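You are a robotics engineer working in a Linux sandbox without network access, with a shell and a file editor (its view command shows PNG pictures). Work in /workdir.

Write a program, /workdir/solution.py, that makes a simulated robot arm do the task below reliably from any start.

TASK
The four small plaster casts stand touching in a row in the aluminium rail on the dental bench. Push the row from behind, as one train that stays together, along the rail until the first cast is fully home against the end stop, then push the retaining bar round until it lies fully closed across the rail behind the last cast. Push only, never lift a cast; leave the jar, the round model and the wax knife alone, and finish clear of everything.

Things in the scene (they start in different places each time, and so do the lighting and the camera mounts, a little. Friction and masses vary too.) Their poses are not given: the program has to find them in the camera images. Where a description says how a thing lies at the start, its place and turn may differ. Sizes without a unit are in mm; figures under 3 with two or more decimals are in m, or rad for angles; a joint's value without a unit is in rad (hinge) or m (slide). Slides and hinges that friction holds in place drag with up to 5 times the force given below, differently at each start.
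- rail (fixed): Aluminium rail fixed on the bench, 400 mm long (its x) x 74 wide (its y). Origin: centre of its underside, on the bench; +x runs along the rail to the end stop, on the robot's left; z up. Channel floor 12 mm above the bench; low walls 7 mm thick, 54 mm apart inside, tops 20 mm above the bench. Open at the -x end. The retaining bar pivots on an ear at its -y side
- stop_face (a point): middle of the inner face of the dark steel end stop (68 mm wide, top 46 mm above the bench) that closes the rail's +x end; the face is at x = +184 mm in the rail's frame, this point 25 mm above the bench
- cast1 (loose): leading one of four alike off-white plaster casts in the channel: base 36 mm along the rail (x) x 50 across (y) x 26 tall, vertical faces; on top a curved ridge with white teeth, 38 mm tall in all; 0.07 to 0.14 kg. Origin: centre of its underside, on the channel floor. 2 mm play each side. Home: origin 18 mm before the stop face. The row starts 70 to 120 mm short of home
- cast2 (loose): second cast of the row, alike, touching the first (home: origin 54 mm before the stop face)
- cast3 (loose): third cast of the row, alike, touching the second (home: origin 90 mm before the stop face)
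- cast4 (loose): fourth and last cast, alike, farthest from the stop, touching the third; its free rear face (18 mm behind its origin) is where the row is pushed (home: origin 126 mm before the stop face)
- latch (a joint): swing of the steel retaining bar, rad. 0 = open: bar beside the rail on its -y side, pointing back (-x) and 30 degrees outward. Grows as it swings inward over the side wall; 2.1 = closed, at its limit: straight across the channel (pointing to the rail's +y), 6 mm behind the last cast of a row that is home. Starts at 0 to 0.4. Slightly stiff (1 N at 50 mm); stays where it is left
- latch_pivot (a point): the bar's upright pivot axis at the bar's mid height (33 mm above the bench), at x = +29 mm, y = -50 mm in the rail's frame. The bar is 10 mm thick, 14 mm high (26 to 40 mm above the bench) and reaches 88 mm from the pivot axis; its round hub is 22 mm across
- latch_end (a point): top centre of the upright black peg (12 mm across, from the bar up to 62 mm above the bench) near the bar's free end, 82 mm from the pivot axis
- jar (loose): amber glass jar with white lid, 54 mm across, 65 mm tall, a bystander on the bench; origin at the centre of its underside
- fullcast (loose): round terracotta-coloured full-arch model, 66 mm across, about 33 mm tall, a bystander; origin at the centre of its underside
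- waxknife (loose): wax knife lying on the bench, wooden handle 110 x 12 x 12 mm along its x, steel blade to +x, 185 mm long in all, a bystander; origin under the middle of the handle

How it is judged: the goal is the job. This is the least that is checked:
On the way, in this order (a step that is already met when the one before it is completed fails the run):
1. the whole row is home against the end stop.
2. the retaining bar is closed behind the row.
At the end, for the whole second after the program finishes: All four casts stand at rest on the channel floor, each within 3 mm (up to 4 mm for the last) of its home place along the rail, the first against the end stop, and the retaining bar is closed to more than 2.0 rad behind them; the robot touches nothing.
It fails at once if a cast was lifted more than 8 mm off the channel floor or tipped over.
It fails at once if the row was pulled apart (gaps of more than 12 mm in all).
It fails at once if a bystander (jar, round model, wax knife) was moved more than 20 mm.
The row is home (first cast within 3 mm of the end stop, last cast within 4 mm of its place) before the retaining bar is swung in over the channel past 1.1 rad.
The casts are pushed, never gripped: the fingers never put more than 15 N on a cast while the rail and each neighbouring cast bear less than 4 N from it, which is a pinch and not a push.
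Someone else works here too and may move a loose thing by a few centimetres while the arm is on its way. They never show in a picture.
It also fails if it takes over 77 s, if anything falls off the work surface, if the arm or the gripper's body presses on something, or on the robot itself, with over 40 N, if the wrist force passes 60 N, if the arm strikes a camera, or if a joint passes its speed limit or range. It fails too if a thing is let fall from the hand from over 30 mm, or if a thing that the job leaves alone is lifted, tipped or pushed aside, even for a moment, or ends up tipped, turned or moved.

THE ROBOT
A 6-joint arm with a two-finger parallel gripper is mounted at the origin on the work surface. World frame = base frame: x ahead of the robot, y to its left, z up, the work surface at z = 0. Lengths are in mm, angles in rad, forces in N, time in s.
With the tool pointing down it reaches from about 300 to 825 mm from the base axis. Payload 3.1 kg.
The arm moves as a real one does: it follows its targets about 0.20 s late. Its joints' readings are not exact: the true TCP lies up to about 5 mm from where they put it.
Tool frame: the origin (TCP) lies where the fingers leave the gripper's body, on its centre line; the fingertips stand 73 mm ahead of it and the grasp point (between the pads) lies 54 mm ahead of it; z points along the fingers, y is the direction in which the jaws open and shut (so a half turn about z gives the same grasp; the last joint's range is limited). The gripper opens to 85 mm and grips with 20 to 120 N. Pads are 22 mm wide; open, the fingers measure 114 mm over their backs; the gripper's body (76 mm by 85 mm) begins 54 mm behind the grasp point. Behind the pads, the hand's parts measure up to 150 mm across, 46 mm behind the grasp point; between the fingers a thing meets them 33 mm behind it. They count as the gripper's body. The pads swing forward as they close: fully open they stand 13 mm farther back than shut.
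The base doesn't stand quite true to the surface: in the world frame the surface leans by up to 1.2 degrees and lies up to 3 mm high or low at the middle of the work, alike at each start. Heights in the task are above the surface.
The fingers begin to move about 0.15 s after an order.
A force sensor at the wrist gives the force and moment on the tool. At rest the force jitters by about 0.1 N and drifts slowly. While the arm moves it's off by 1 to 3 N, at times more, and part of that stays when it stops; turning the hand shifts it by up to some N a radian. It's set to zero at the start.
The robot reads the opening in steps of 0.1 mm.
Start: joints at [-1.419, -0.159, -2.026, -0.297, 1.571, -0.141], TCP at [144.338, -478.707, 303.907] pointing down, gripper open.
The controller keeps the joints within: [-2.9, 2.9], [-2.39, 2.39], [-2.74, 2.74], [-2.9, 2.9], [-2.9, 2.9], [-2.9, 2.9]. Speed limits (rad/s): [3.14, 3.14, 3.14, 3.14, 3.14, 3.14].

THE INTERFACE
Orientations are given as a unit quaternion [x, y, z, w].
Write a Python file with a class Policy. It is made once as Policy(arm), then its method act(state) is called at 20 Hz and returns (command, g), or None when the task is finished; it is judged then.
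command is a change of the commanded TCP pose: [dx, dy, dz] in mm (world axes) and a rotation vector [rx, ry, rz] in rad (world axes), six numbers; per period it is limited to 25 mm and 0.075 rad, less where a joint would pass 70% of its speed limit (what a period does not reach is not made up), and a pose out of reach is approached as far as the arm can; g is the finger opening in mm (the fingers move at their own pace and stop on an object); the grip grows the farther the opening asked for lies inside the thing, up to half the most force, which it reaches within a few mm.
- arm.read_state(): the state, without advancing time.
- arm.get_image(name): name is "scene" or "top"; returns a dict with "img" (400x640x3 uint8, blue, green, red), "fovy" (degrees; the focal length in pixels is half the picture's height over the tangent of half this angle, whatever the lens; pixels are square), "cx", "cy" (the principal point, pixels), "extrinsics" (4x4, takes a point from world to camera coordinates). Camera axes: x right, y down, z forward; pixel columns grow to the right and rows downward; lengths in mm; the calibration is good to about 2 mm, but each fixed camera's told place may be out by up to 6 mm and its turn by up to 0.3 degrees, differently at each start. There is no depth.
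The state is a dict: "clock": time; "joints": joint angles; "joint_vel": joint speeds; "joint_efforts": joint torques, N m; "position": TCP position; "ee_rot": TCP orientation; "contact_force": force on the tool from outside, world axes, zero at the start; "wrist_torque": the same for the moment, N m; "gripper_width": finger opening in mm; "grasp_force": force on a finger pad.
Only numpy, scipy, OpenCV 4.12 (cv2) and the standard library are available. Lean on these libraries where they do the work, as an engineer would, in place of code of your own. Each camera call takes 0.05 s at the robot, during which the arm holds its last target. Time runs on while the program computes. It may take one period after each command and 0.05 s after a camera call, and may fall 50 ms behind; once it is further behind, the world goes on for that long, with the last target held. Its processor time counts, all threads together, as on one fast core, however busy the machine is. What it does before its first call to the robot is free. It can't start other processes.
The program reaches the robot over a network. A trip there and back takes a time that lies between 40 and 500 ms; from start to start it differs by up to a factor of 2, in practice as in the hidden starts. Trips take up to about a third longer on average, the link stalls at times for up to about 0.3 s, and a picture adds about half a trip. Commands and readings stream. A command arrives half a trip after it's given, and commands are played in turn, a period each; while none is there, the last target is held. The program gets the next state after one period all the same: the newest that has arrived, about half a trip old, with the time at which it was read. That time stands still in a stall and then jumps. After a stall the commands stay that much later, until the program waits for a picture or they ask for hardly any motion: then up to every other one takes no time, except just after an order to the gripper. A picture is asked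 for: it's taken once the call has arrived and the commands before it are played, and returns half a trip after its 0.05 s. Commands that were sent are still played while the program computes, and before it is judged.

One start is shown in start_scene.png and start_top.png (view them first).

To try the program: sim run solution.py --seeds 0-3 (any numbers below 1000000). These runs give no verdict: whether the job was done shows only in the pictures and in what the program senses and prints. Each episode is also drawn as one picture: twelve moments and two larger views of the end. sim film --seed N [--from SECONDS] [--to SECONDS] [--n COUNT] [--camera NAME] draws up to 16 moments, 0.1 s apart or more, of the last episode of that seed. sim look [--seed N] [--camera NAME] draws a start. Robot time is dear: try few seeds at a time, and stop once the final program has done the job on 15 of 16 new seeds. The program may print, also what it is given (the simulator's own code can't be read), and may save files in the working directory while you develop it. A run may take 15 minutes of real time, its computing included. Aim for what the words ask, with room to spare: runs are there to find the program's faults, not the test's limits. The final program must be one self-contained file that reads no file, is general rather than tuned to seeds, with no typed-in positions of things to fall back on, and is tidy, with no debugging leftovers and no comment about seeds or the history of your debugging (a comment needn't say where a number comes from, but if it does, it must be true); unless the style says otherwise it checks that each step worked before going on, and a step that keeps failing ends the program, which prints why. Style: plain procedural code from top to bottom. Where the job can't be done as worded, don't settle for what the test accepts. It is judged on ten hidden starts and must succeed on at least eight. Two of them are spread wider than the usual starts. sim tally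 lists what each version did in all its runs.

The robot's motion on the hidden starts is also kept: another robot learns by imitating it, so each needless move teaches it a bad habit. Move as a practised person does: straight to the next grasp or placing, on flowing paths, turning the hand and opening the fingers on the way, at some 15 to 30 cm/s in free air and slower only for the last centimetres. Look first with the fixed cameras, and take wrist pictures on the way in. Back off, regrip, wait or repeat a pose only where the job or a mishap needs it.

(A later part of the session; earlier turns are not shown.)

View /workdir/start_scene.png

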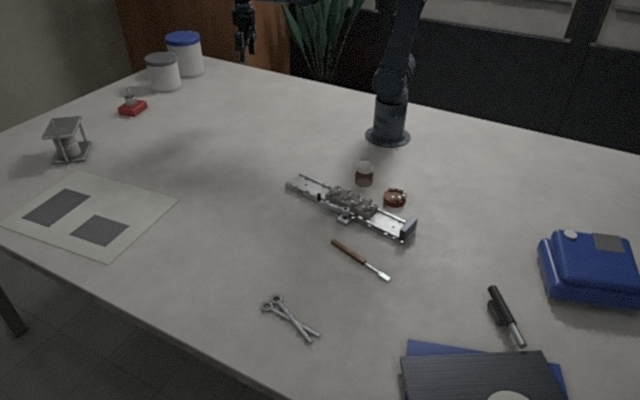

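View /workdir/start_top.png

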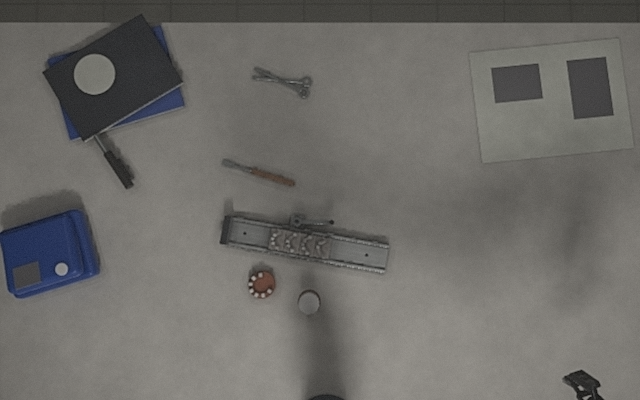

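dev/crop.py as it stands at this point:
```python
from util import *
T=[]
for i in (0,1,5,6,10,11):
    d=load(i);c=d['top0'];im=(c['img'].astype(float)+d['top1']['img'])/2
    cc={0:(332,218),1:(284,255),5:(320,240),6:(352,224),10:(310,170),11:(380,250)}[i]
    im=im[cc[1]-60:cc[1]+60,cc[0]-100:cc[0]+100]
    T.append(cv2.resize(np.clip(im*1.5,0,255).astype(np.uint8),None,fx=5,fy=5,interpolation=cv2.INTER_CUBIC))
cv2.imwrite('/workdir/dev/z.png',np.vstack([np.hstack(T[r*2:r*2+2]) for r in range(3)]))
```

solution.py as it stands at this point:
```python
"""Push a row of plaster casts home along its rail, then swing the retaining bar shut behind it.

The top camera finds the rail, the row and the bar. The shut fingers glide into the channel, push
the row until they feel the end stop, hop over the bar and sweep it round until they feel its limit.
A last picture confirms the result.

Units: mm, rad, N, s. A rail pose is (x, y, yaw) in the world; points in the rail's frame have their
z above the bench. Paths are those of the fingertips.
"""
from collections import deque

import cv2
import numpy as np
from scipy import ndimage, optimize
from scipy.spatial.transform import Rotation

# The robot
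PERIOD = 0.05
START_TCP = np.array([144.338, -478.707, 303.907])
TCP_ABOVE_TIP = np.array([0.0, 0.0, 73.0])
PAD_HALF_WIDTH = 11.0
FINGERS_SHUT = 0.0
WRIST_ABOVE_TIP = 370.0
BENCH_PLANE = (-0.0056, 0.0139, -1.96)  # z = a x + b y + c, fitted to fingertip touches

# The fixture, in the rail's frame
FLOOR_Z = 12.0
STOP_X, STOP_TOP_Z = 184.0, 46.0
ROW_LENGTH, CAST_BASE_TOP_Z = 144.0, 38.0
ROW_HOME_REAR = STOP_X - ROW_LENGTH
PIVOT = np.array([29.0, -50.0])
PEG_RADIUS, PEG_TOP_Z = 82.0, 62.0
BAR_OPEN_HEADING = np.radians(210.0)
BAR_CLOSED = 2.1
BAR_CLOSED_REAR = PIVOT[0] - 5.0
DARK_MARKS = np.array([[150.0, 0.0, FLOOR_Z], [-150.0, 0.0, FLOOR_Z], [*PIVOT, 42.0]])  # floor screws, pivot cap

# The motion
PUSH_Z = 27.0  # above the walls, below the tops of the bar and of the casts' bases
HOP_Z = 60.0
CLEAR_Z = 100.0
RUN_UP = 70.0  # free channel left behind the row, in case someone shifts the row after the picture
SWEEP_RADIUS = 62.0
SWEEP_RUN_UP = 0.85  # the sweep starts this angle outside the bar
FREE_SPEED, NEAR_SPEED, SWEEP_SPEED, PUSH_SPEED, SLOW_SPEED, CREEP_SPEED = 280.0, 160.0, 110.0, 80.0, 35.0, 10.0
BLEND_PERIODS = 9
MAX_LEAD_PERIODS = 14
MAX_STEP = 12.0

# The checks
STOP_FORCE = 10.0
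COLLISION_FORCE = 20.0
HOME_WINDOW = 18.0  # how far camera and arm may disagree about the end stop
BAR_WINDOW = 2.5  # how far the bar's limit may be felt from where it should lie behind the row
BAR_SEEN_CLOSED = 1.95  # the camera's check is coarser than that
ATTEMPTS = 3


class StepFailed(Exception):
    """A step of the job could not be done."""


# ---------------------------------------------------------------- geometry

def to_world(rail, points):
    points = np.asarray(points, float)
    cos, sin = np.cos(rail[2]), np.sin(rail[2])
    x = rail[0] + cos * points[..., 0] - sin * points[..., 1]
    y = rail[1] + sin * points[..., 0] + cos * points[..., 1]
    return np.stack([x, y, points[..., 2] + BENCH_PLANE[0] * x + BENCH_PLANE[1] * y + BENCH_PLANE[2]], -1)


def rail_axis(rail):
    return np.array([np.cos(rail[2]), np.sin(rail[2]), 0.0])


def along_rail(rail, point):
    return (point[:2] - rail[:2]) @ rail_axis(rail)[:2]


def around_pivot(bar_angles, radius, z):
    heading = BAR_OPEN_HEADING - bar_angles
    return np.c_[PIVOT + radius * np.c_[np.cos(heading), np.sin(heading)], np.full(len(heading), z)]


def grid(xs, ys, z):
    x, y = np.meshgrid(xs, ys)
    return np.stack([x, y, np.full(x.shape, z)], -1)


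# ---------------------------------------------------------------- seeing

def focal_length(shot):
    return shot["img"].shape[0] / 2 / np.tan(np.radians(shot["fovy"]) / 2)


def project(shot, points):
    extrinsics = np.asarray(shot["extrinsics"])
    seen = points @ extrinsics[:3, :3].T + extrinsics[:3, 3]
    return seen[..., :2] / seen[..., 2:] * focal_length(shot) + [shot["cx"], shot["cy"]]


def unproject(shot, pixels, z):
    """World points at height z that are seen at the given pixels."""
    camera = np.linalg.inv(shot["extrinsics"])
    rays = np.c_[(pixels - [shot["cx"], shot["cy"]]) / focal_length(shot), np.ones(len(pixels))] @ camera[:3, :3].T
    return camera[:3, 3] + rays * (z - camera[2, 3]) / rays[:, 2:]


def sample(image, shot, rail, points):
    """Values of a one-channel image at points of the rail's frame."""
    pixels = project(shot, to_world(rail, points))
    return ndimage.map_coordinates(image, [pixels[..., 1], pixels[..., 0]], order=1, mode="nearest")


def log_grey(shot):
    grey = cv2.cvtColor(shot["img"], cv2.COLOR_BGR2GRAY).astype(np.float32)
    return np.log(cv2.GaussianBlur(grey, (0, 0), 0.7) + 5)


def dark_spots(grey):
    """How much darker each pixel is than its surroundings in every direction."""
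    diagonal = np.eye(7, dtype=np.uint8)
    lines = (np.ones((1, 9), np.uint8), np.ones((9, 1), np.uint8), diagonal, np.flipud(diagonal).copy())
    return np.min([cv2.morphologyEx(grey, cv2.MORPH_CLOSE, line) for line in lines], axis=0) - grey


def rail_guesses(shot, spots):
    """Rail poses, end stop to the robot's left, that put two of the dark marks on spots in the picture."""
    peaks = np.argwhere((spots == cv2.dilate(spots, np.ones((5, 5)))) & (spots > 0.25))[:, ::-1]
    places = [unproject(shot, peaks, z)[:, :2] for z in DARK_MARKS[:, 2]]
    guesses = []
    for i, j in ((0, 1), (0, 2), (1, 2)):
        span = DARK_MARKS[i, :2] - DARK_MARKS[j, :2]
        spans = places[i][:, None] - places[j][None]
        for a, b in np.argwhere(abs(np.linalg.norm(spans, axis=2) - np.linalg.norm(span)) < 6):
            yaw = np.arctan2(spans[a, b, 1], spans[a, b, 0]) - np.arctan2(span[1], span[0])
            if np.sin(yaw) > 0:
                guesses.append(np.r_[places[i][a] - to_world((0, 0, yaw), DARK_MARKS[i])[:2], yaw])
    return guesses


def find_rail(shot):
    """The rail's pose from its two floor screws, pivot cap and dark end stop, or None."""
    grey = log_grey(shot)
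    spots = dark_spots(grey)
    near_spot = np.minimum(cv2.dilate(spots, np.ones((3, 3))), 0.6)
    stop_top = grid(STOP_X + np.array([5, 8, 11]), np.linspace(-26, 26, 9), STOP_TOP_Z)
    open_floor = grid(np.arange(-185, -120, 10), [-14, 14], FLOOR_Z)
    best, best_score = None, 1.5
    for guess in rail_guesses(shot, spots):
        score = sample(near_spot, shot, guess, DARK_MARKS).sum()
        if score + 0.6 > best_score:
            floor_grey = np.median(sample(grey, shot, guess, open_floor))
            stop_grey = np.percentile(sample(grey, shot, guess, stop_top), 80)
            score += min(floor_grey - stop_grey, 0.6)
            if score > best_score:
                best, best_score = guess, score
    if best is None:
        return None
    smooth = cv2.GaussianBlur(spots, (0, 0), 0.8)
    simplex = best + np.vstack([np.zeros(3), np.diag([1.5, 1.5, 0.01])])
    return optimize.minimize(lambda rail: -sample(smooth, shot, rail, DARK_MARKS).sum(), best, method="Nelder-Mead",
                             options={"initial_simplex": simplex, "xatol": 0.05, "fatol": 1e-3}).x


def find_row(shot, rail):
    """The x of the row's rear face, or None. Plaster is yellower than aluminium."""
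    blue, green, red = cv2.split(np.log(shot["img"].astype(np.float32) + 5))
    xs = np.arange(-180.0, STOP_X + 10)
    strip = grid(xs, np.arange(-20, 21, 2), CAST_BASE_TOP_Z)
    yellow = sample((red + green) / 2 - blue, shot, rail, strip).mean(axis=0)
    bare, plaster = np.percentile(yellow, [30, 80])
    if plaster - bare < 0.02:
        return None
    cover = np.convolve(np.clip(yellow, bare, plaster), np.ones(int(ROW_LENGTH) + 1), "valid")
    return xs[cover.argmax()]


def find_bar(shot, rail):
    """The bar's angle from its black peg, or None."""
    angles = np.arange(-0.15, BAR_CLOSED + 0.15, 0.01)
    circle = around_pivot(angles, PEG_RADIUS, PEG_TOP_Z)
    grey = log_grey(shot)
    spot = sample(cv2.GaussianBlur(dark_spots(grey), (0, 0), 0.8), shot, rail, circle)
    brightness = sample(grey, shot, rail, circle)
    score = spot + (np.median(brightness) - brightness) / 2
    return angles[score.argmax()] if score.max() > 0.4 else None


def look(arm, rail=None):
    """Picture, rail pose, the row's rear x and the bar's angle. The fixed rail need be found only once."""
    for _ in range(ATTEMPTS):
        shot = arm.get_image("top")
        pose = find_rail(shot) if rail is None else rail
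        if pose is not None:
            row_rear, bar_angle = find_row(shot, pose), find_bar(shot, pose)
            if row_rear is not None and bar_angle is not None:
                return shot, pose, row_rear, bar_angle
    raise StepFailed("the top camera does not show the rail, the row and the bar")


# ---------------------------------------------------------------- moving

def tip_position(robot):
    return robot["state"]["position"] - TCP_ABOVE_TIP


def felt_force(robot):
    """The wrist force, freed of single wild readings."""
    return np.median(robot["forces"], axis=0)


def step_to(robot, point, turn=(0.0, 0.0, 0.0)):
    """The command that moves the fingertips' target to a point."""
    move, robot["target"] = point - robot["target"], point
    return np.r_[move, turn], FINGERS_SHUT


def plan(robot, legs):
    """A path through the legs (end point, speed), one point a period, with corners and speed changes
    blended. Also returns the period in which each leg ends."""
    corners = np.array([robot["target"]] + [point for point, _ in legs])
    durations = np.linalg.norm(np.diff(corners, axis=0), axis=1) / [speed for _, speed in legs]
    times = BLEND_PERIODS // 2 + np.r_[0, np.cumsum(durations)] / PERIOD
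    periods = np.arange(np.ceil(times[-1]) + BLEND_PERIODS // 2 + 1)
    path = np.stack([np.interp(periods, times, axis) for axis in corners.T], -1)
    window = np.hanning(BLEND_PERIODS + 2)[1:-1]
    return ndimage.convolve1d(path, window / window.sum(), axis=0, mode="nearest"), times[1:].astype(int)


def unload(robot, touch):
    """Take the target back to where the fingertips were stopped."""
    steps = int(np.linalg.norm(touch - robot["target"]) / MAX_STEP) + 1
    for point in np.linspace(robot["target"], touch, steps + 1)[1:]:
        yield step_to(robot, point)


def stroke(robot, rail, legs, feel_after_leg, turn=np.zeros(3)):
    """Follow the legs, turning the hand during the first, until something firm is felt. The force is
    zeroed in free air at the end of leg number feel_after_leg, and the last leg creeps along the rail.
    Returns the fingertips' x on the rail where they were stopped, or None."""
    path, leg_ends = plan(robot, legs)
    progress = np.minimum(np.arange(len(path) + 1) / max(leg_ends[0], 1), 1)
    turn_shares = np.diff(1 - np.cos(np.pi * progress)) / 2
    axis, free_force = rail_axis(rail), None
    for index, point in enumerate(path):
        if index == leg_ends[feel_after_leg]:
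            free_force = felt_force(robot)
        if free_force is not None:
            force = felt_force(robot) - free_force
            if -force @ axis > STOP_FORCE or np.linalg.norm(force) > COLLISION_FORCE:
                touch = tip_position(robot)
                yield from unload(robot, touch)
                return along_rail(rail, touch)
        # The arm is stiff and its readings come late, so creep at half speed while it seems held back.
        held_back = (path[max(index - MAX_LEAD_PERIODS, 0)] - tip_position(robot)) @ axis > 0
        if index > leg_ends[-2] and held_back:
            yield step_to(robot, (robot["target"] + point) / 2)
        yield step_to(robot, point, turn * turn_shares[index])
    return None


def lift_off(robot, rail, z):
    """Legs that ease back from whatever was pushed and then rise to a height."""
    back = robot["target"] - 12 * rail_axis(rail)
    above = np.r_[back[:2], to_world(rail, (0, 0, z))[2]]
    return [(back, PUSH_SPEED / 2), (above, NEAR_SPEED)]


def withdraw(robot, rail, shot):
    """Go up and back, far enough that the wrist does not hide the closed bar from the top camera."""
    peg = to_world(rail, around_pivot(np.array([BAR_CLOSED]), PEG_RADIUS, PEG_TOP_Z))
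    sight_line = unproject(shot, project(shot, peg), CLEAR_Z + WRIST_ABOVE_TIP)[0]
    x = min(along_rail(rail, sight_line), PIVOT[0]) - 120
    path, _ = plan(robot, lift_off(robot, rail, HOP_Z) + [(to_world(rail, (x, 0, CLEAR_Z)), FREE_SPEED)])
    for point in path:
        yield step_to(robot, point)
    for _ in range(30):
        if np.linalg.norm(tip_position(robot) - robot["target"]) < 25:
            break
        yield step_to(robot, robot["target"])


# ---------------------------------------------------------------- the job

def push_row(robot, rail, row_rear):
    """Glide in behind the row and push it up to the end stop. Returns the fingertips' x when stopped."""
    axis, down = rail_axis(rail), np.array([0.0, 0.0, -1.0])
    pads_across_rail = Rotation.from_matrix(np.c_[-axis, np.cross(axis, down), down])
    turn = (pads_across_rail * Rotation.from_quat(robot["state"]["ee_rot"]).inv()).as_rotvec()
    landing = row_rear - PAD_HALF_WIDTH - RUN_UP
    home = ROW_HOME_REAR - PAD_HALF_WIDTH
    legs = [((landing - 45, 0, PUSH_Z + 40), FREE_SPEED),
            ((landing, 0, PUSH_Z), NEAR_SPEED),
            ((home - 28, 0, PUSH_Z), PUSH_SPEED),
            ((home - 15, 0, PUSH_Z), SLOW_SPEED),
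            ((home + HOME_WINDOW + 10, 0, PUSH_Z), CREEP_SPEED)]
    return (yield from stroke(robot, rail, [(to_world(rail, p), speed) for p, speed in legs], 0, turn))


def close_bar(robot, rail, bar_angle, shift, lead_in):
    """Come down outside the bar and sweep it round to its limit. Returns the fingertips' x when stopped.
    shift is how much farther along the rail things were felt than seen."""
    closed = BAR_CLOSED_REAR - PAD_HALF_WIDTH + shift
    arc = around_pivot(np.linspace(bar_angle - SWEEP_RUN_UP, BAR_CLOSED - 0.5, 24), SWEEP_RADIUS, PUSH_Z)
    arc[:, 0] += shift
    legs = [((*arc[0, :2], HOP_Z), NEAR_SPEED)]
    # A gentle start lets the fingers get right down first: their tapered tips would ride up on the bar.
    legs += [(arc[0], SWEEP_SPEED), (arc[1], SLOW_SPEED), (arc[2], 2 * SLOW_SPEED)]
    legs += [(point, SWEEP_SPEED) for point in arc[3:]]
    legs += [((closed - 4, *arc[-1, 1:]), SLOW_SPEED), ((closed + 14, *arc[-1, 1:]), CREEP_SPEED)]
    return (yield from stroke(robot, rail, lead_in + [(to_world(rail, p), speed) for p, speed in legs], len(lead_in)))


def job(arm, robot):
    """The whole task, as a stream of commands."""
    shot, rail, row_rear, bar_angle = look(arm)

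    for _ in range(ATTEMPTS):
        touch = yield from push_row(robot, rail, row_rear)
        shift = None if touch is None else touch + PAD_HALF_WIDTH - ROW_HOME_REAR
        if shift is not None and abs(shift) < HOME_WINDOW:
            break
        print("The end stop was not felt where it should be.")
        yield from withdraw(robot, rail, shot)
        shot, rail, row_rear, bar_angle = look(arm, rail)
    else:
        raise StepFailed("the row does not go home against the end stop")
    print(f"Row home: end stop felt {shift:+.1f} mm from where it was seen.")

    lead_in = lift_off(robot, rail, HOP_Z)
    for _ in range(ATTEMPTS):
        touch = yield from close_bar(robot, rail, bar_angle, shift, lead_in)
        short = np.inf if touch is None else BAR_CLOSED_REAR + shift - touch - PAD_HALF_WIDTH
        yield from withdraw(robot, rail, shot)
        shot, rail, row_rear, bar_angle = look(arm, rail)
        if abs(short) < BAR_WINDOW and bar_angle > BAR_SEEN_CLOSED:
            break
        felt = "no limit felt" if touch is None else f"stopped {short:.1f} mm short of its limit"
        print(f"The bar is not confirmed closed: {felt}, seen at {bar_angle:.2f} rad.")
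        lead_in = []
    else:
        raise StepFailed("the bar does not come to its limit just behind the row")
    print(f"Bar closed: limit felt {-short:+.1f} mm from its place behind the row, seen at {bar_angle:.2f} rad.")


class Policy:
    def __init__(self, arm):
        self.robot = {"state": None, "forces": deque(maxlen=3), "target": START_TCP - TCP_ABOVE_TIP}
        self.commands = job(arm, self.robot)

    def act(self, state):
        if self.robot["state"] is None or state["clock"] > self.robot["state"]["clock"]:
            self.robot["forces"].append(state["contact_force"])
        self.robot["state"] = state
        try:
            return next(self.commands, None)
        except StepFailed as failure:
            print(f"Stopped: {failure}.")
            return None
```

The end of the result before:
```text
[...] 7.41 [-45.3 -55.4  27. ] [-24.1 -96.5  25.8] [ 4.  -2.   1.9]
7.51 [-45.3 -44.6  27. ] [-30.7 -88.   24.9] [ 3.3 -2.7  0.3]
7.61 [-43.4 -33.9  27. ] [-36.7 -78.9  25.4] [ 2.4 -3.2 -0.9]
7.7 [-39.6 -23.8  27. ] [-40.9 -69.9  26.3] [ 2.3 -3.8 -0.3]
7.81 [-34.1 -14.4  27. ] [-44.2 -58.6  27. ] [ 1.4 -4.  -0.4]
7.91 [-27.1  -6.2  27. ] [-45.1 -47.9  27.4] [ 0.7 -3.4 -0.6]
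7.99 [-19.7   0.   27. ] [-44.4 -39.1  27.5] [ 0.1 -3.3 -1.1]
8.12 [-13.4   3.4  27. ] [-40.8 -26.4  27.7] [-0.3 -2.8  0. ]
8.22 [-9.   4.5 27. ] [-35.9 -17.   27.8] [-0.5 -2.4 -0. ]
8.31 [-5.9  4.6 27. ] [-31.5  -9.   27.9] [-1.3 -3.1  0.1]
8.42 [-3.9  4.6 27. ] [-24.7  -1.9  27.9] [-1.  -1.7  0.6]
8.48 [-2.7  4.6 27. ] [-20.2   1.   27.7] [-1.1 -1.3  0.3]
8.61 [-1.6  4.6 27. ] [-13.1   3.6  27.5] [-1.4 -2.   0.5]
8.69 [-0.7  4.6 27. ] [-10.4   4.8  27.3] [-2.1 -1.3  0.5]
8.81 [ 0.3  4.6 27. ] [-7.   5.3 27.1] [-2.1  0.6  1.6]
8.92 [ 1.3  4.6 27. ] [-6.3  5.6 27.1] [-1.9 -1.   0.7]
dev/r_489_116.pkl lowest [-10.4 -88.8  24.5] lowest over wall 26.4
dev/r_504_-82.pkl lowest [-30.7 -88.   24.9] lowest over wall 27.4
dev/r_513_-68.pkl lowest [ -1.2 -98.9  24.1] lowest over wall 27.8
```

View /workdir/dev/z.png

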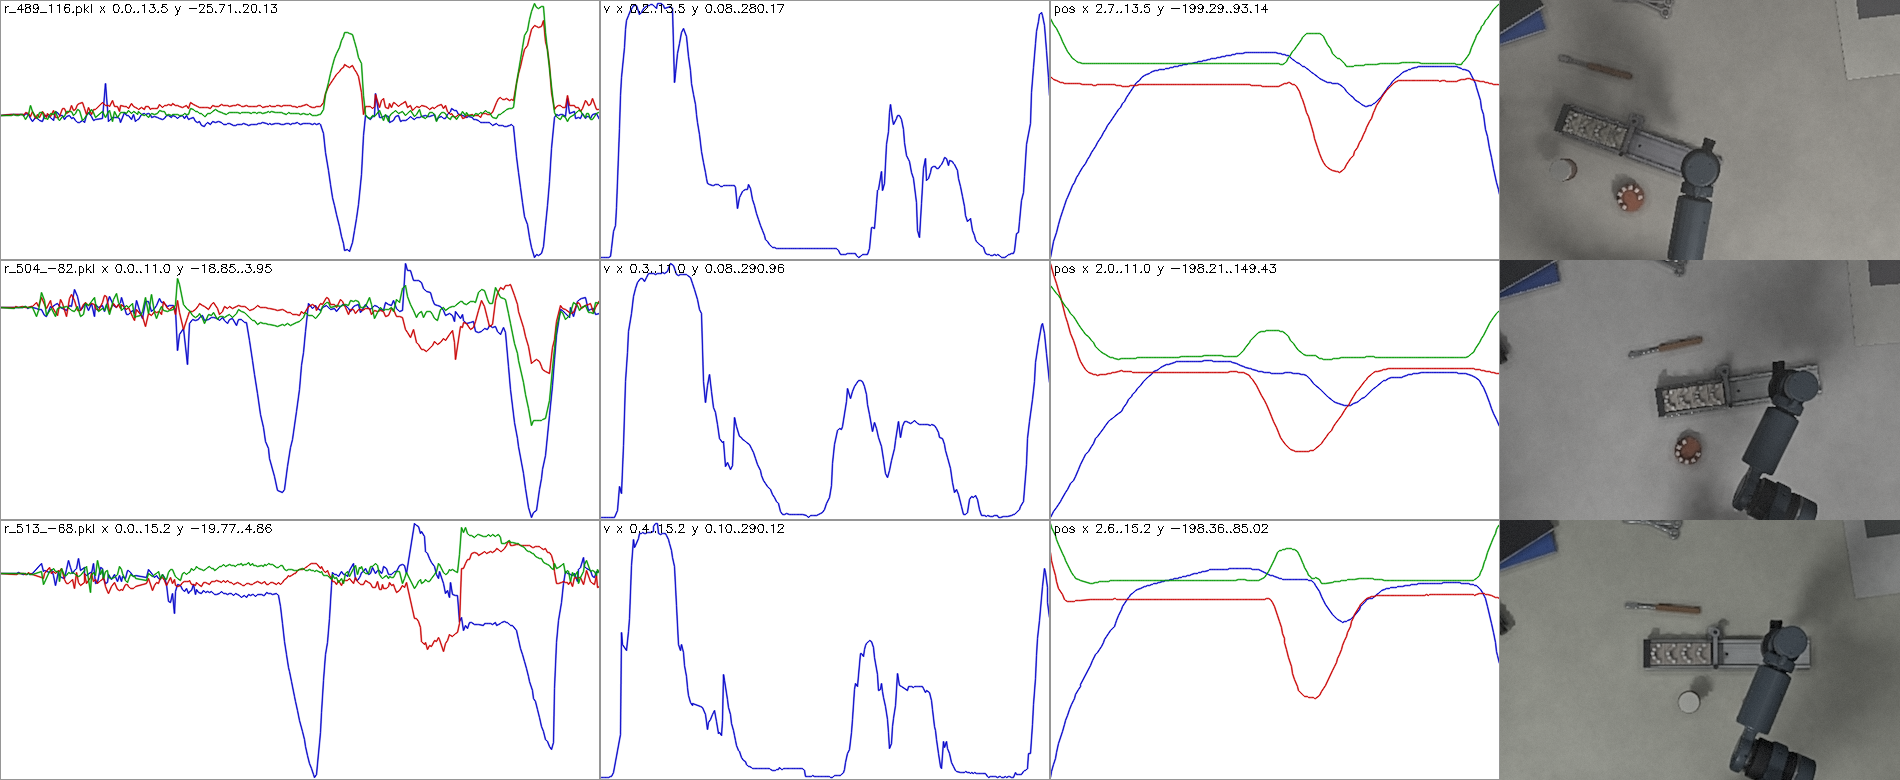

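```bash
cd /workdir; python3 - <<'E'
s=open('solution.py').read()
def rep(a,b):
    global s
    assert s.count(a)==1,a
    s=s.replace(a,b)
rep('35.0, 10.0\n','35.0, 11.0\n')
rep('MAX_LEAD_PERIODS = 14\n','MAX_LEAD = 8.0\n')
rep('''        # The arm is stiff and its readings come late, so creep at half speed while it seems held back.
        held_back = (path[max(index - MAX_LEAD_PERIODS, 0)] - tip_position(robot)) @ axis > 0
        if index > leg_ends[-2] and held_back:
''','''        # The arm is stiff and its readings come late, so creep at half speed while the target is far ahead.
        if index > leg_ends[-2] and (point - tip_position(robot)) @ axis > MAX_LEAD:
''')
rep('''def plan(''','''def creep_speed(rail):
    """The speed for meeting a hard stop: less when pushing to or from the base, where the arm is stiffest."""
    outward = rail_axis(rail)[:2] @ rail[:2] / np.linalg.norm(rail[:2])
    return CREEP_SPEED * max(1 - outward ** 2, 0.6)


def plan(''')
rep('PUSH_Z), CREEP_SPEED)]','PUSH_Z), creep_speed(rail))]')
rep('((closed - 4, *arc[-1, 1:]), SLOW_SPEED), ((closed + 14, *arc[-1, 1:]), CREEP_SPEED)]','((closed - 3, *arc[-1, 1:]), SLOW_SPEED), ((closed + 20, *arc[-1, 1:]), creep_speed(rail))]')
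rep('''    path, _ = plan(robot, lift_off(robot, rail, HOP_Z) + [''','''    path, _ = plan(robot, lift_off(robot, rail) + [''')
rep('lead_in = lift_off(robot, rail, HOP_Z)','lead_in = lift_off(robot, rail)')
rep('def lift_off(robot, rail, z):','def lift_off(robot, rail):')
rep('then rise to a height.','then rise above the bar.')
rep('to_world(rail, (0, 0, z))[2]','to_world(rail, (0, 0, HOP_Z))[2]')
rep('''    shift is how much farther along the rail things were felt than seen."""''','''    shift is how much farther along the rail things were felt than seen; lead_in holds legs to go first."""''')
open('solution.py','w').write(s)
E
sim run solution.py --seeds 200-207 | grep -v -E "printed"
```

```text
seed 200: ran (16.11 s)
  peaks (forces smoothed over 0.04 s; joint_speed as a share of its limit): {'wrist_N': 32.51, 'joint_speed': 0.31}
    Row home: end stop felt +4.5 mm from where it was seen.
    Bar closed: limit felt +0.3 mm from its place behind the row, seen at 2.14 rad.
seed 201: ran (14.52 s)
  peaks (forces smoothed over 0.04 s; joint_speed as a share of its limit): {'wrist_N': 20.89, 'joint_speed': 0.23}
    Row home: end stop felt -1.9 mm from where it was seen.
    Bar closed: limit felt +0.2 mm from its place behind the row, seen at 2.10 rad.
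seed 202: ran (15.84 s)
  peaks (forces smoothed over 0.04 s; joint_speed as a share of its limit): {'wrist_N': 26.71, 'joint_speed': 0.19}
    Row home: end stop felt +3.3 mm from where it was seen.
    Bar closed: limit felt +0.3 mm from its place behind the row, seen at 2.08 rad.
seed 203: ran (14.72 s)
  peaks (forces smoothed over 0.04 s; joint_speed as a share of its limit): {'wrist_N': 19.57, 'joint_speed': 0.29}
    Row home: end stop felt -7.1 mm from where it was seen.
    Bar closed: limit felt +0.2 mm from its place behind the row, seen at 2.09 rad.
seed 204: ran (16.19 s)
  peaks (forces smoothed over 0.04 s; joint_speed as a share of its limit): {'wrist_N': 21.44, 'joint_speed': 0.31}
    Row home: end stop felt +2.8 mm from where it was seen.
    Bar closed: limit felt +0.7 mm from its place behind the row, seen at 2.08 rad.
seed 205: ran (15.23 s)
  peaks (forces smoothed over 0.04 s; joint_speed as a share of its limit): {'wrist_N': 25.8, 'joint_speed': 0.31}
    Row home: end stop felt -4.2 mm from where it was seen.
    Bar closed: limit felt +0.3 mm from its place behind the row, seen at 2.10 rad.
seed 206: ran (14.63 s)
  peaks (forces smoothed over 0.04 s; joint_speed as a share of its limit): {'wrist_N': 20.08, 'joint_speed': 0.29}
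    Row home: end stop felt -0.7 mm from where it was seen.
    Bar closed: limit felt +0.1 mm from its place behind the row, seen at 2.09 rad.
seed 207: ran (15.71 s)
  peaks (forces smoothed over 0.04 s; joint_speed as a share of its limit): {'wrist_N': 26.66, 'joint_speed': 0.22}
    Row home: end stop felt +2.0 mm from where it was seen.
    Bar closed: limit felt -0.0 mm from its place behind the row, seen at 2.12 rad.
seed 200 drawn, picture: /workdir/pics/film_57_200.png
seed 201 drawn, picture: /workdir/pics/film_57_201.png
seed 202 drawn, picture: /workdir/pics/film_57_202.png
seed 203 drawn, picture: /workdir/pics/film_57_203.png
seed 204 drawn, picture: /workdir/pics/film_57_204.png
seed 205 drawn, picture: /workdir/pics/film_57_205.png
seed 206 drawn, picture: /workdir/pics/film_57_206.png
seed 207 drawn, picture: /workdir/pics/film_57_207.png
8 run
```

```bash
cd /workdir; sim run solution.py --seeds 208-215 | grep -v -E "printed|drawn"; python3 - <<'E'
import cv2,glob,numpy as np
T=[]
for s in range(200,216):
    im=cv2.imread(sorted(glob.glob(f'/workdir/pics/film_*_{s}.png'))[-1]);T.append(cv2.convertScaleAbs(cv2.resize(im[790:1030,150:450],None,fx=1.6,fy=1.6,interpolation=cv2.INTER_CUBIC),alpha=1.4))
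cv2.imwrite('/workdir/dev/z.png',np.vstack([np.hstack(T[r:r+4]) for r in range(0,16,4)]))
E
sim tally | tail -20; sed -n '165,400p' solution.py
```

View /workdir/dev/z.png

```text
seed 208: ran (15.72 s)
  peaks (forces smoothed over 0.04 s; joint_speed as a share of its limit): {'wrist_N': 22.19, 'joint_speed': 0.25}
    Row home: end stop felt +1.4 mm from where it was seen.
    Bar closed: limit felt +0.2 mm from its place behind the row, seen at 2.08 rad.
seed 209: ran (17.34 s)
  peaks (forces smoothed over 0.04 s; joint_speed as a share of its limit): {'wrist_N': 33.64, 'joint_speed': 0.33}
    Row home: end stop felt +6.1 mm from where it was seen.
    Bar closed: limit felt +0.2 mm from its place behind the row, seen at 2.10 rad.
seed 210: ran (16.94 s)
  peaks (forces smoothed over 0.04 s; joint_speed as a share of its limit): {'wrist_N': 18.96, 'joint_speed': 0.22}
    Row home: end stop felt +9.7 mm from where it was seen.
    Bar closed: limit felt +0.1 mm from its place behind the row, seen at 2.09 rad.
seed 211: ran (16.19 s)
  peaks (forces smoothed over 0.04 s; joint_speed as a share of its limit): {'wrist_N': 35.64, 'joint_speed': 0.21}
    Row home: end stop felt +4.1 mm from where it was seen.
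    Bar closed: limit felt +0.4 mm from its place behind the row, seen at 2.10 rad.
seed 212: ran (15.94 s)
  peaks (forces smoothed over 0.04 s; joint_speed as a share of its limit): {'wrist_N': 19.82, 'joint_speed': 0.19}
    Row home: end stop felt +3.3 mm from where it was seen.
    Bar closed: limit felt +0.1 mm from its place behind the row, seen at 2.08 rad.
seed 213: ran (15.02 s)
  peaks (forces smoothed over 0.04 s; joint_speed as a share of its limit): {'wrist_N': 23.58, 'joint_speed': 0.27}
    Row home: end stop felt -2.0 mm from where it was seen.
    Bar closed: limit felt +0.0 mm from its place behind the row, seen at 2.08 rad.
seed 214: ran (15.25 s)
  peaks (forces smoothed over 0.04 s; joint_speed as a share of its limit): {'wrist_N': 24.69, 'joint_speed': 0.18}
    Row home: end stop felt +2.9 mm from where it was seen.
    Bar closed: limit felt +0.0 mm from its place behind the row, seen at 2.08 rad.
seed 215: ran (15.62 s)
  peaks (forces smoothed over 0.04 s; joint_speed as a share of its limit): {'wrist_N': 28.65, 'joint_speed': 0.18}
    Row home: end stop felt +0.0 mm from where it was seen.
    Bar closed: limit felt +0.1 mm from its place behind the row, seen at 2.10 rad.
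8 run
versions 1-4: 27 runs
version 5, dev/stressA.py: 1 runs, on seeds 26; peak wrist force 21 N, highest fall 0 mm, largest shift of a thing to be left alone 0 mm
version 6, dev/stressB.py: 1 runs, on seeds 26; peak wrist force 24 N, highest fall 1 mm, largest shift of a thing to be left alone 0 mm
version 7, dev/stressC.py: 1 runs, on seeds 26; peak wrist force 22 N, highest fall 0 mm, largest shift of a thing to be left alone 0 mm
version 8, dev/stressB2.py: 1 runs, on seeds 26; peak wrist force 24 N, highest fall 1 mm, largest shift of a thing to be left alone 0 mm
version 9, dev/stressB2.py: 1 runs, on seeds 26; peak wrist force 60 N, highest fall 0 mm, largest shift of a thing to be left alone 0 mm
version 10, solution.py: 8 runs, on seeds 100-107; peak wrist force 34 N, highest fall 0 mm, largest shift of a thing to be left alone 0 mm
version 11, dev/logged.py: 1 runs, on seeds 106; peak wrist force 17 N, highest fall 0 mm, largest shift of a thing to be left alone 0 mm
version 12, dev/stressB2.py: 1 runs, on seeds 26; peak wrist force 33 N, highest fall 0 mm, largest shift of a thing to be left alone 0 mm
version 13, dev/probe2.py: 4 runs, on seeds 26,100-102; peak wrist force 31 N, highest fall 0 mm, largest shift of a thing to be left alone 0 mm
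version 14, dev/stressB2.py: 1 runs, on seeds 26; peak wrist force 22 N, highest fall 0 mm, largest shift of a thing to be left alone 0 mm
version 15, dev/logged.py: 2 runs, on seeds 100,106; peak wrist force 34 N, highest fall 0 mm, largest shift of a thing to be left alone 0 mm
version 16, solution.py as it stands: 16 runs, on seeds 200-215; peak wrist force 36 N, highest fall 0 mm, largest shift of a thing to be left alone 0 mm


def find_row(shot, rail):
    """The x of the row's rear face, or None. Plaster is yellower than aluminium."""
    blue, green, red = cv2.split(np.log(shot["img"].astype(np.float32) + 5))
    xs = np.arange(-180.0, STOP_X + 10)
    strip = grid(xs, np.arange(-20, 21, 2), CAST_BASE_TOP_Z)
    yellow = sample((red + green) / 2 - blue, shot, rail, strip).mean(axis=0)
    bare, plaster = np.percentile(yellow, [30, 80])
    if plaster - bare < 0.02:
        return None
    cover = np.convolve(np.clip(yellow, bare, plaster), np.ones(int(ROW_LENGTH) + 1), "valid")
    return xs[cover.argmax()]


def find_bar(shot, rail):
    """The bar's angle from its black peg, or None."""
    angles = np.arange(-0.15, BAR_CLOSED + 0.15, 0.01)
    circle = around_pivot(angles, PEG_RADIUS, PEG_TOP_Z)
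    grey = log_grey(shot)
    spot = sample(cv2.GaussianBlur(dark_spots(grey), (0, 0), 0.8), shot, rail, circle)
    brightness = sample(grey, shot, rail, circle)
    score = spot + (np.median(brightness) - brightness) / 2
    return angles[score.argmax()] if score.max() > 0.4 else None


def look(arm, rail=None):
    """Picture, rail pose, the row's rear x and the bar's angle. The fixed rail need be found only once."""
    for _ in range(ATTEMPTS):
        shot = arm.get_image("top")
        pose = find_rail(shot) if rail is None else rail
        if pose is not None:
            row_rear, bar_angle = find_row(shot, pose), find_bar(shot, pose)
            if row_rear is not None and bar_angle is not None:
                return shot, pose, row_rear, bar_angle
    raise StepFailed("the top camera does not show the rail, the row and the bar")


# ---------------------------------------------------------------- moving

def tip_position(robot):
    return robot["state"]["position"] - TCP_ABOVE_TIP


def felt_force(robot):
    """The wrist force, freed of single wild readings."""
    return np.median(robot["forces"], axis=0)


def step_to(robot, point, turn=(0.0, 0.0, 0.0)):
    """The command that moves the fingertips' target to a point."""
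    move, robot["target"] = point - robot["target"], point
    return np.r_[move, turn], FINGERS_SHUT


def creep_speed(rail):
    """The speed for meeting a hard stop: less when pushing to or from the base, where the arm is stiffest."""
    outward = rail_axis(rail)[:2] @ rail[:2] / np.linalg.norm(rail[:2])
    return CREEP_SPEED * max(1 - outward ** 2, 0.6)


def plan(robot, legs):
    """A path through the legs (end point, speed), one point a period, with corners and speed changes
    blended. Also returns the period in which each leg ends."""
    corners = np.array([robot["target"]] + [point for point, _ in legs])
    durations = np.linalg.norm(np.diff(corners, axis=0), axis=1) / [speed for _, speed in legs]
    times = BLEND_PERIODS // 2 + np.r_[0, np.cumsum(durations)] / PERIOD
    periods = np.arange(np.ceil(times[-1]) + BLEND_PERIODS // 2 + 1)
    path = np.stack([np.interp(periods, times, axis) for axis in corners.T], -1)
    window = np.hanning(BLEND_PERIODS + 2)[1:-1]
    return ndimage.convolve1d(path, window / window.sum(), axis=0, mode="nearest"), times[1:].astype(int)


def unload(robot, touch):
    """Take the target back to where the fingertips were stopped."""
    steps = int(np.linalg.norm(touch - robot["target"]) / MAX_STEP) + 1
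    for point in np.linspace(robot["target"], touch, steps + 1)[1:]:
        yield step_to(robot, point)


def stroke(robot, rail, legs, feel_after_leg, turn=np.zeros(3)):
    """Follow the legs, turning the hand during the first, until something firm is felt. The force is
    zeroed in free air at the end of leg number feel_after_leg, and the last leg creeps along the rail.
    Returns the fingertips' x on the rail where they were stopped, or None."""
    path, leg_ends = plan(robot, legs)
    progress = np.minimum(np.arange(len(path) + 1) / max(leg_ends[0], 1), 1)
    turn_shares = np.diff(1 - np.cos(np.pi * progress)) / 2
    axis, free_force = rail_axis(rail), None
    for index, point in enumerate(path):
        if index == leg_ends[feel_after_leg]:
            free_force = felt_force(robot)
        if free_force is not None:
            force = felt_force(robot) - free_force
            if -force @ axis > STOP_FORCE or np.linalg.norm(force) > COLLISION_FORCE:
                touch = tip_position(robot)
                yield from unload(robot, touch)
                return along_rail(rail, touch)
        # The arm is stiff and its readings come late, so creep at half speed while the target is far ahead.
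        if index > leg_ends[-2] and (point - tip_position(robot)) @ axis > MAX_LEAD:
            yield step_to(robot, (robot["target"] + point) / 2)
        yield step_to(robot, point, turn * turn_shares[index])
    return None


def lift_off(robot, rail):
    """Legs that ease back from whatever was pushed and then rise above the bar."""
    back = robot["target"] - 12 * rail_axis(rail)
    above = np.r_[back[:2], to_world(rail, (0, 0, HOP_Z))[2]]
    return [(back, PUSH_SPEED / 2), (above, NEAR_SPEED)]


def withdraw(robot, rail, shot):
    """Go up and back, far enough that the wrist does not hide the closed bar from the top camera."""
    peg = to_world(rail, around_pivot(np.array([BAR_CLOSED]), PEG_RADIUS, PEG_TOP_Z))
    sight_line = unproject(shot, project(shot, peg), CLEAR_Z + WRIST_ABOVE_TIP)[0]
    x = min(along_rail(rail, sight_line), PIVOT[0]) - 120
    path, _ = plan(robot, lift_off(robot, rail) + [(to_world(rail, (x, 0, CLEAR_Z)), FREE_SPEED)])
    for point in path:
        yield step_to(robot, point)
    for _ in range(30):
        if np.linalg.norm(tip_position(robot) - robot["target"]) < 25:
            break
        yield step_to(robot, robot["target"])


# ---------------------------------------------------------------- the job

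def push_row(robot, rail, row_rear):
    """Glide in behind the row and push it up to the end stop. Returns the fingertips' x when stopped."""
    axis, down = rail_axis(rail), np.array([0.0, 0.0, -1.0])
    pads_across_rail = Rotation.from_matrix(np.c_[-axis, np.cross(axis, down), down])
    turn = (pads_across_rail * Rotation.from_quat(robot["state"]["ee_rot"]).inv()).as_rotvec()
    landing = row_rear - PAD_HALF_WIDTH - RUN_UP
    home = ROW_HOME_REAR - PAD_HALF_WIDTH
    legs = [((landing - 45, 0, PUSH_Z + 40), FREE_SPEED),
            ((landing, 0, PUSH_Z), NEAR_SPEED),
            ((home - 28, 0, PUSH_Z), PUSH_SPEED),
            ((home - 15, 0, PUSH_Z), SLOW_SPEED),
            ((home + HOME_WINDOW + 10, 0, PUSH_Z), creep_speed(rail))]
    return (yield from stroke(robot, rail, [(to_world(rail, p), speed) for p, speed in legs], 0, turn))


def close_bar(robot, rail, bar_angle, shift, lead_in):
    """Come down outside the bar and sweep it round to its limit. Returns the fingertips' x when stopped.
    shift is how much farther along the rail things were felt than seen; lead_in holds legs to go first."""
    closed = BAR_CLOSED_REAR - PAD_HALF_WIDTH + shift
    arc = around_pivot(np.linspace(bar_angle - SWEEP_RUN_UP, BAR_CLOSED - 0.5, 24), SWEEP_RADIUS, PUSH_Z)
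    arc[:, 0] += shift
    legs = [((*arc[0, :2], HOP_Z), NEAR_SPEED)]
    # A gentle start lets the fingers get right down first: their tapered tips would ride up on the bar.
    legs += [(arc[0], SWEEP_SPEED), (arc[1], SLOW_SPEED), (arc[2], 2 * SLOW_SPEED)]
    legs += [(point, SWEEP_SPEED) for point in arc[3:]]
    legs += [((closed - 3, *arc[-1, 1:]), SLOW_SPEED), ((closed + 20, *arc[-1, 1:]), creep_speed(rail))]
    return (yield from stroke(robot, rail, lead_in + [(to_world(rail, p), speed) for p, speed in legs], len(lead_in)))


def job(arm, robot):
    """The whole task, as a stream of commands."""
    shot, rail, row_rear, bar_angle = look(arm)

    for _ in range(ATTEMPTS):
        touch = yield from push_row(robot, rail, row_rear)
        shift = None if touch is None else touch + PAD_HALF_WIDTH - ROW_HOME_REAR
        if shift is not None and abs(shift) < HOME_WINDOW:
            break
        print("The end stop was not felt where it should be.")
        yield from withdraw(robot, rail, shot)
        shot, rail, row_rear, bar_angle = look(arm, rail)
    else:
        raise StepFailed("the row does not go home against the end stop")
    print(f"Row home: end stop felt {shift:+.1f} mm from where it was seen.")

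    lead_in = lift_off(robot, rail)
    for _ in range(ATTEMPTS):
        touch = yield from close_bar(robot, rail, bar_angle, shift, lead_in)
        short = np.inf if touch is None else BAR_CLOSED_REAR + shift - touch - PAD_HALF_WIDTH
        yield from withdraw(robot, rail, shot)
        shot, rail, row_rear, bar_angle = look(arm, rail)
        if abs(short) < BAR_WINDOW and bar_angle > BAR_SEEN_CLOSED:
            break
        felt = "no limit felt" if touch is None else f"stopped {short:.1f} mm short of its limit"
        print(f"The bar is not confirmed closed: {felt}, seen at {bar_angle:.2f} rad.")
        lead_in = []
    else:
        raise StepFailed("the bar does not come to its limit just behind the row")
    print(f"Bar closed: limit felt {-short:+.1f} mm from its place behind the row, seen at {bar_angle:.2f} rad.")


class Policy:
    def __init__(self, arm):
        self.robot = {"state": None, "forces": deque(maxlen=3), "target": START_TCP - TCP_ABOVE_TIP}
        self.commands = job(arm, self.robot)

    def act(self, state):
        if self.robot["state"] is None or state["clock"] > self.robot["state"]["clock"]:
            self.robot["forces"].append(state["contact_force"])
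        self.robot["state"] = state
        try:
            return next(self.commands, None)
        except StepFailed as failure:
            print(f"Stopped: {failure}.")
            return None
```

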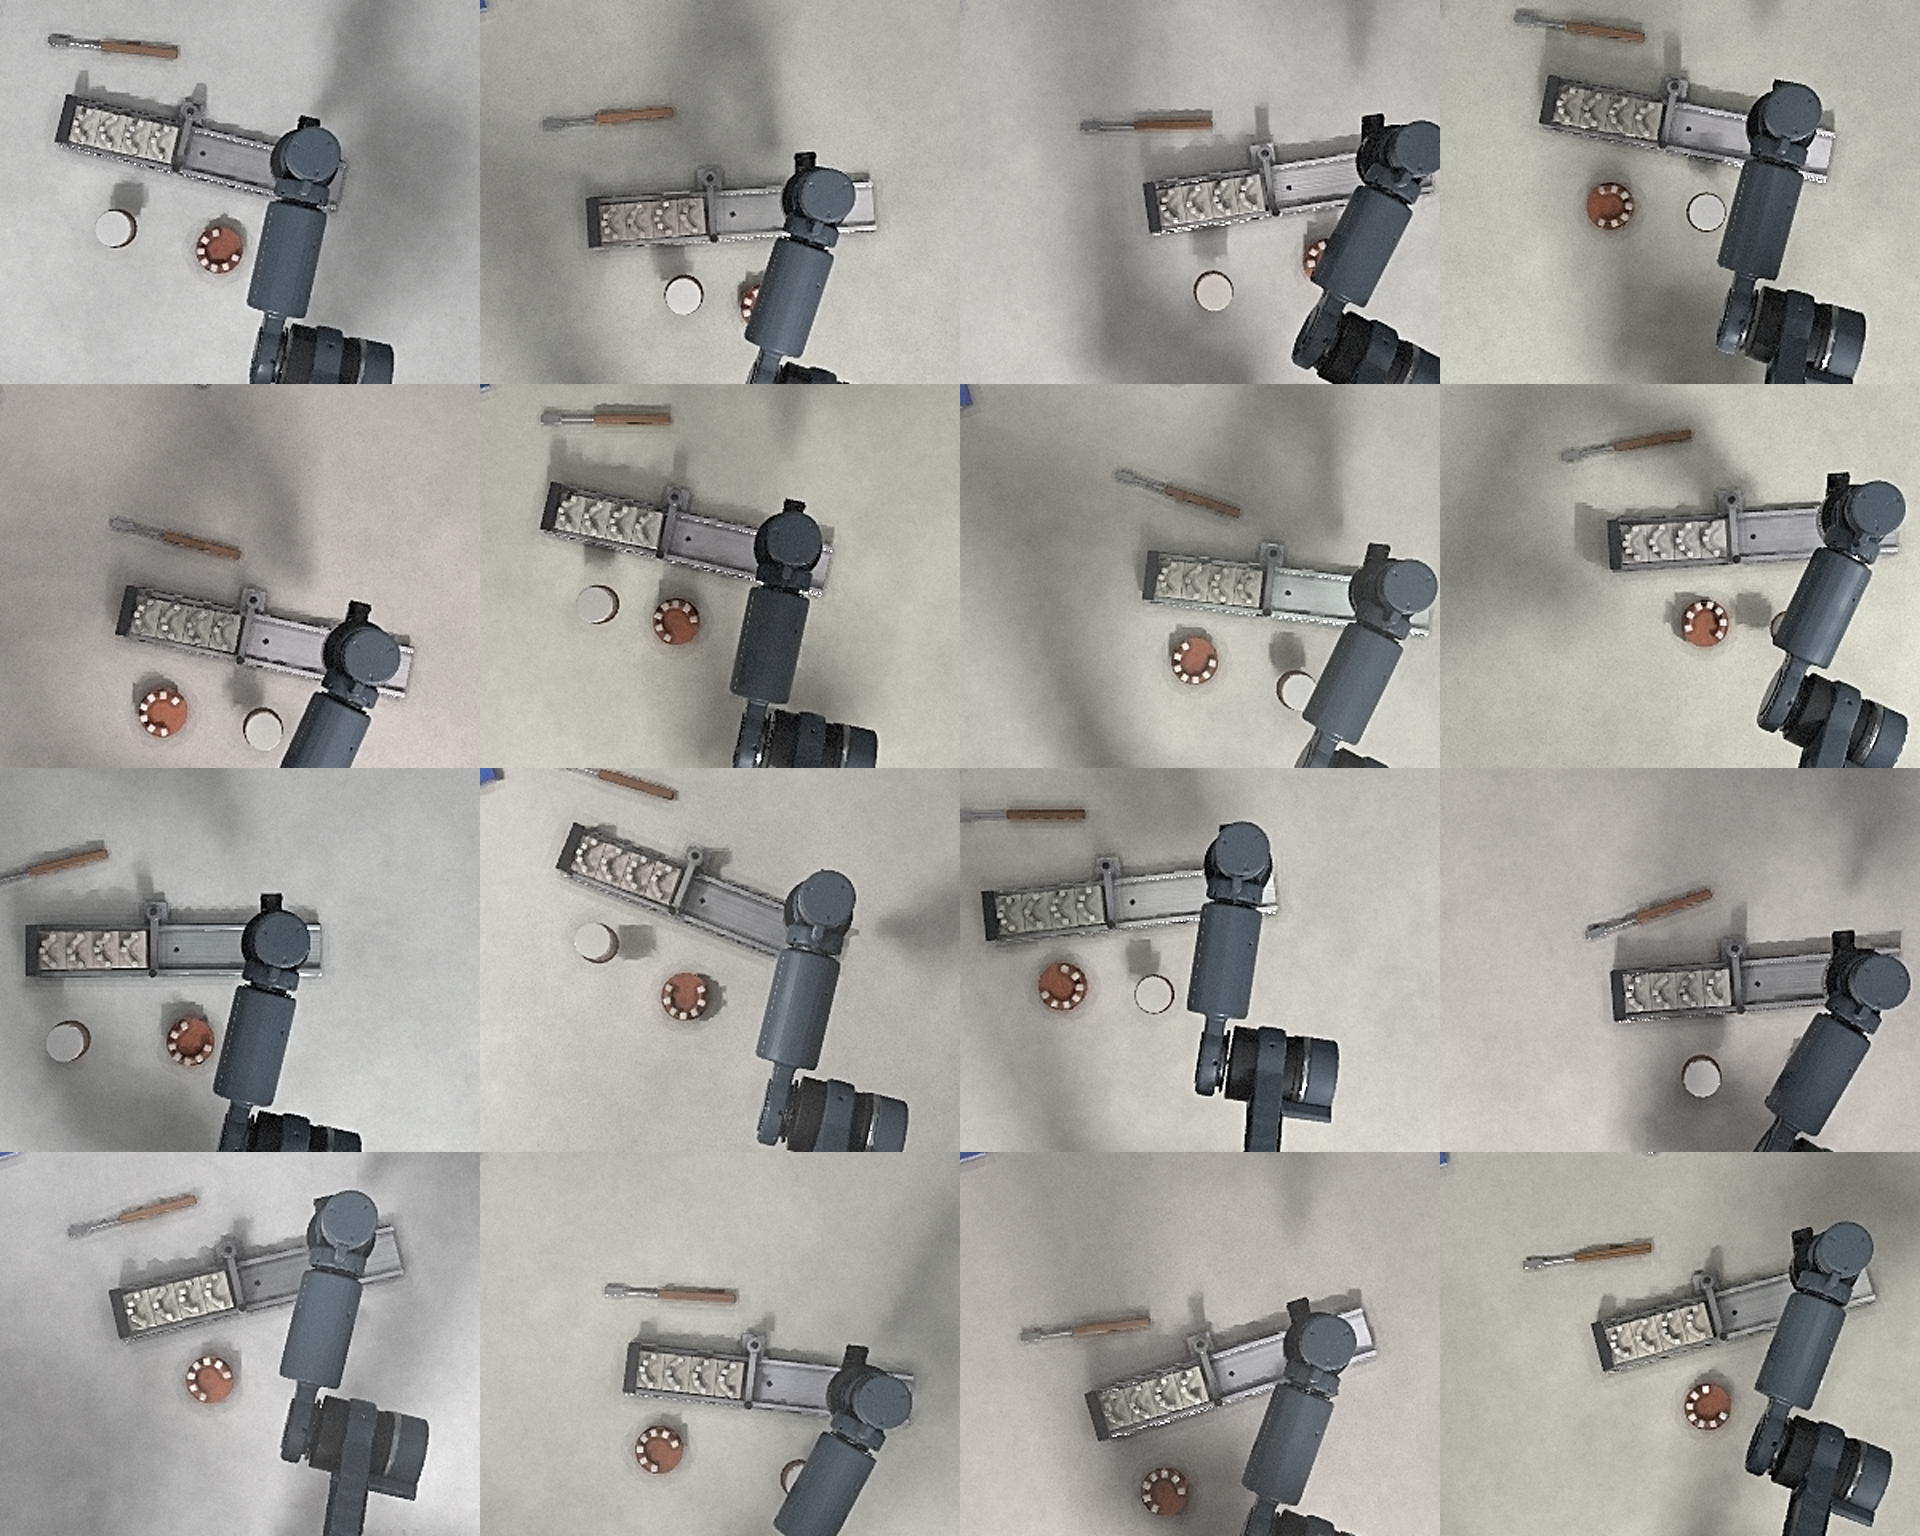

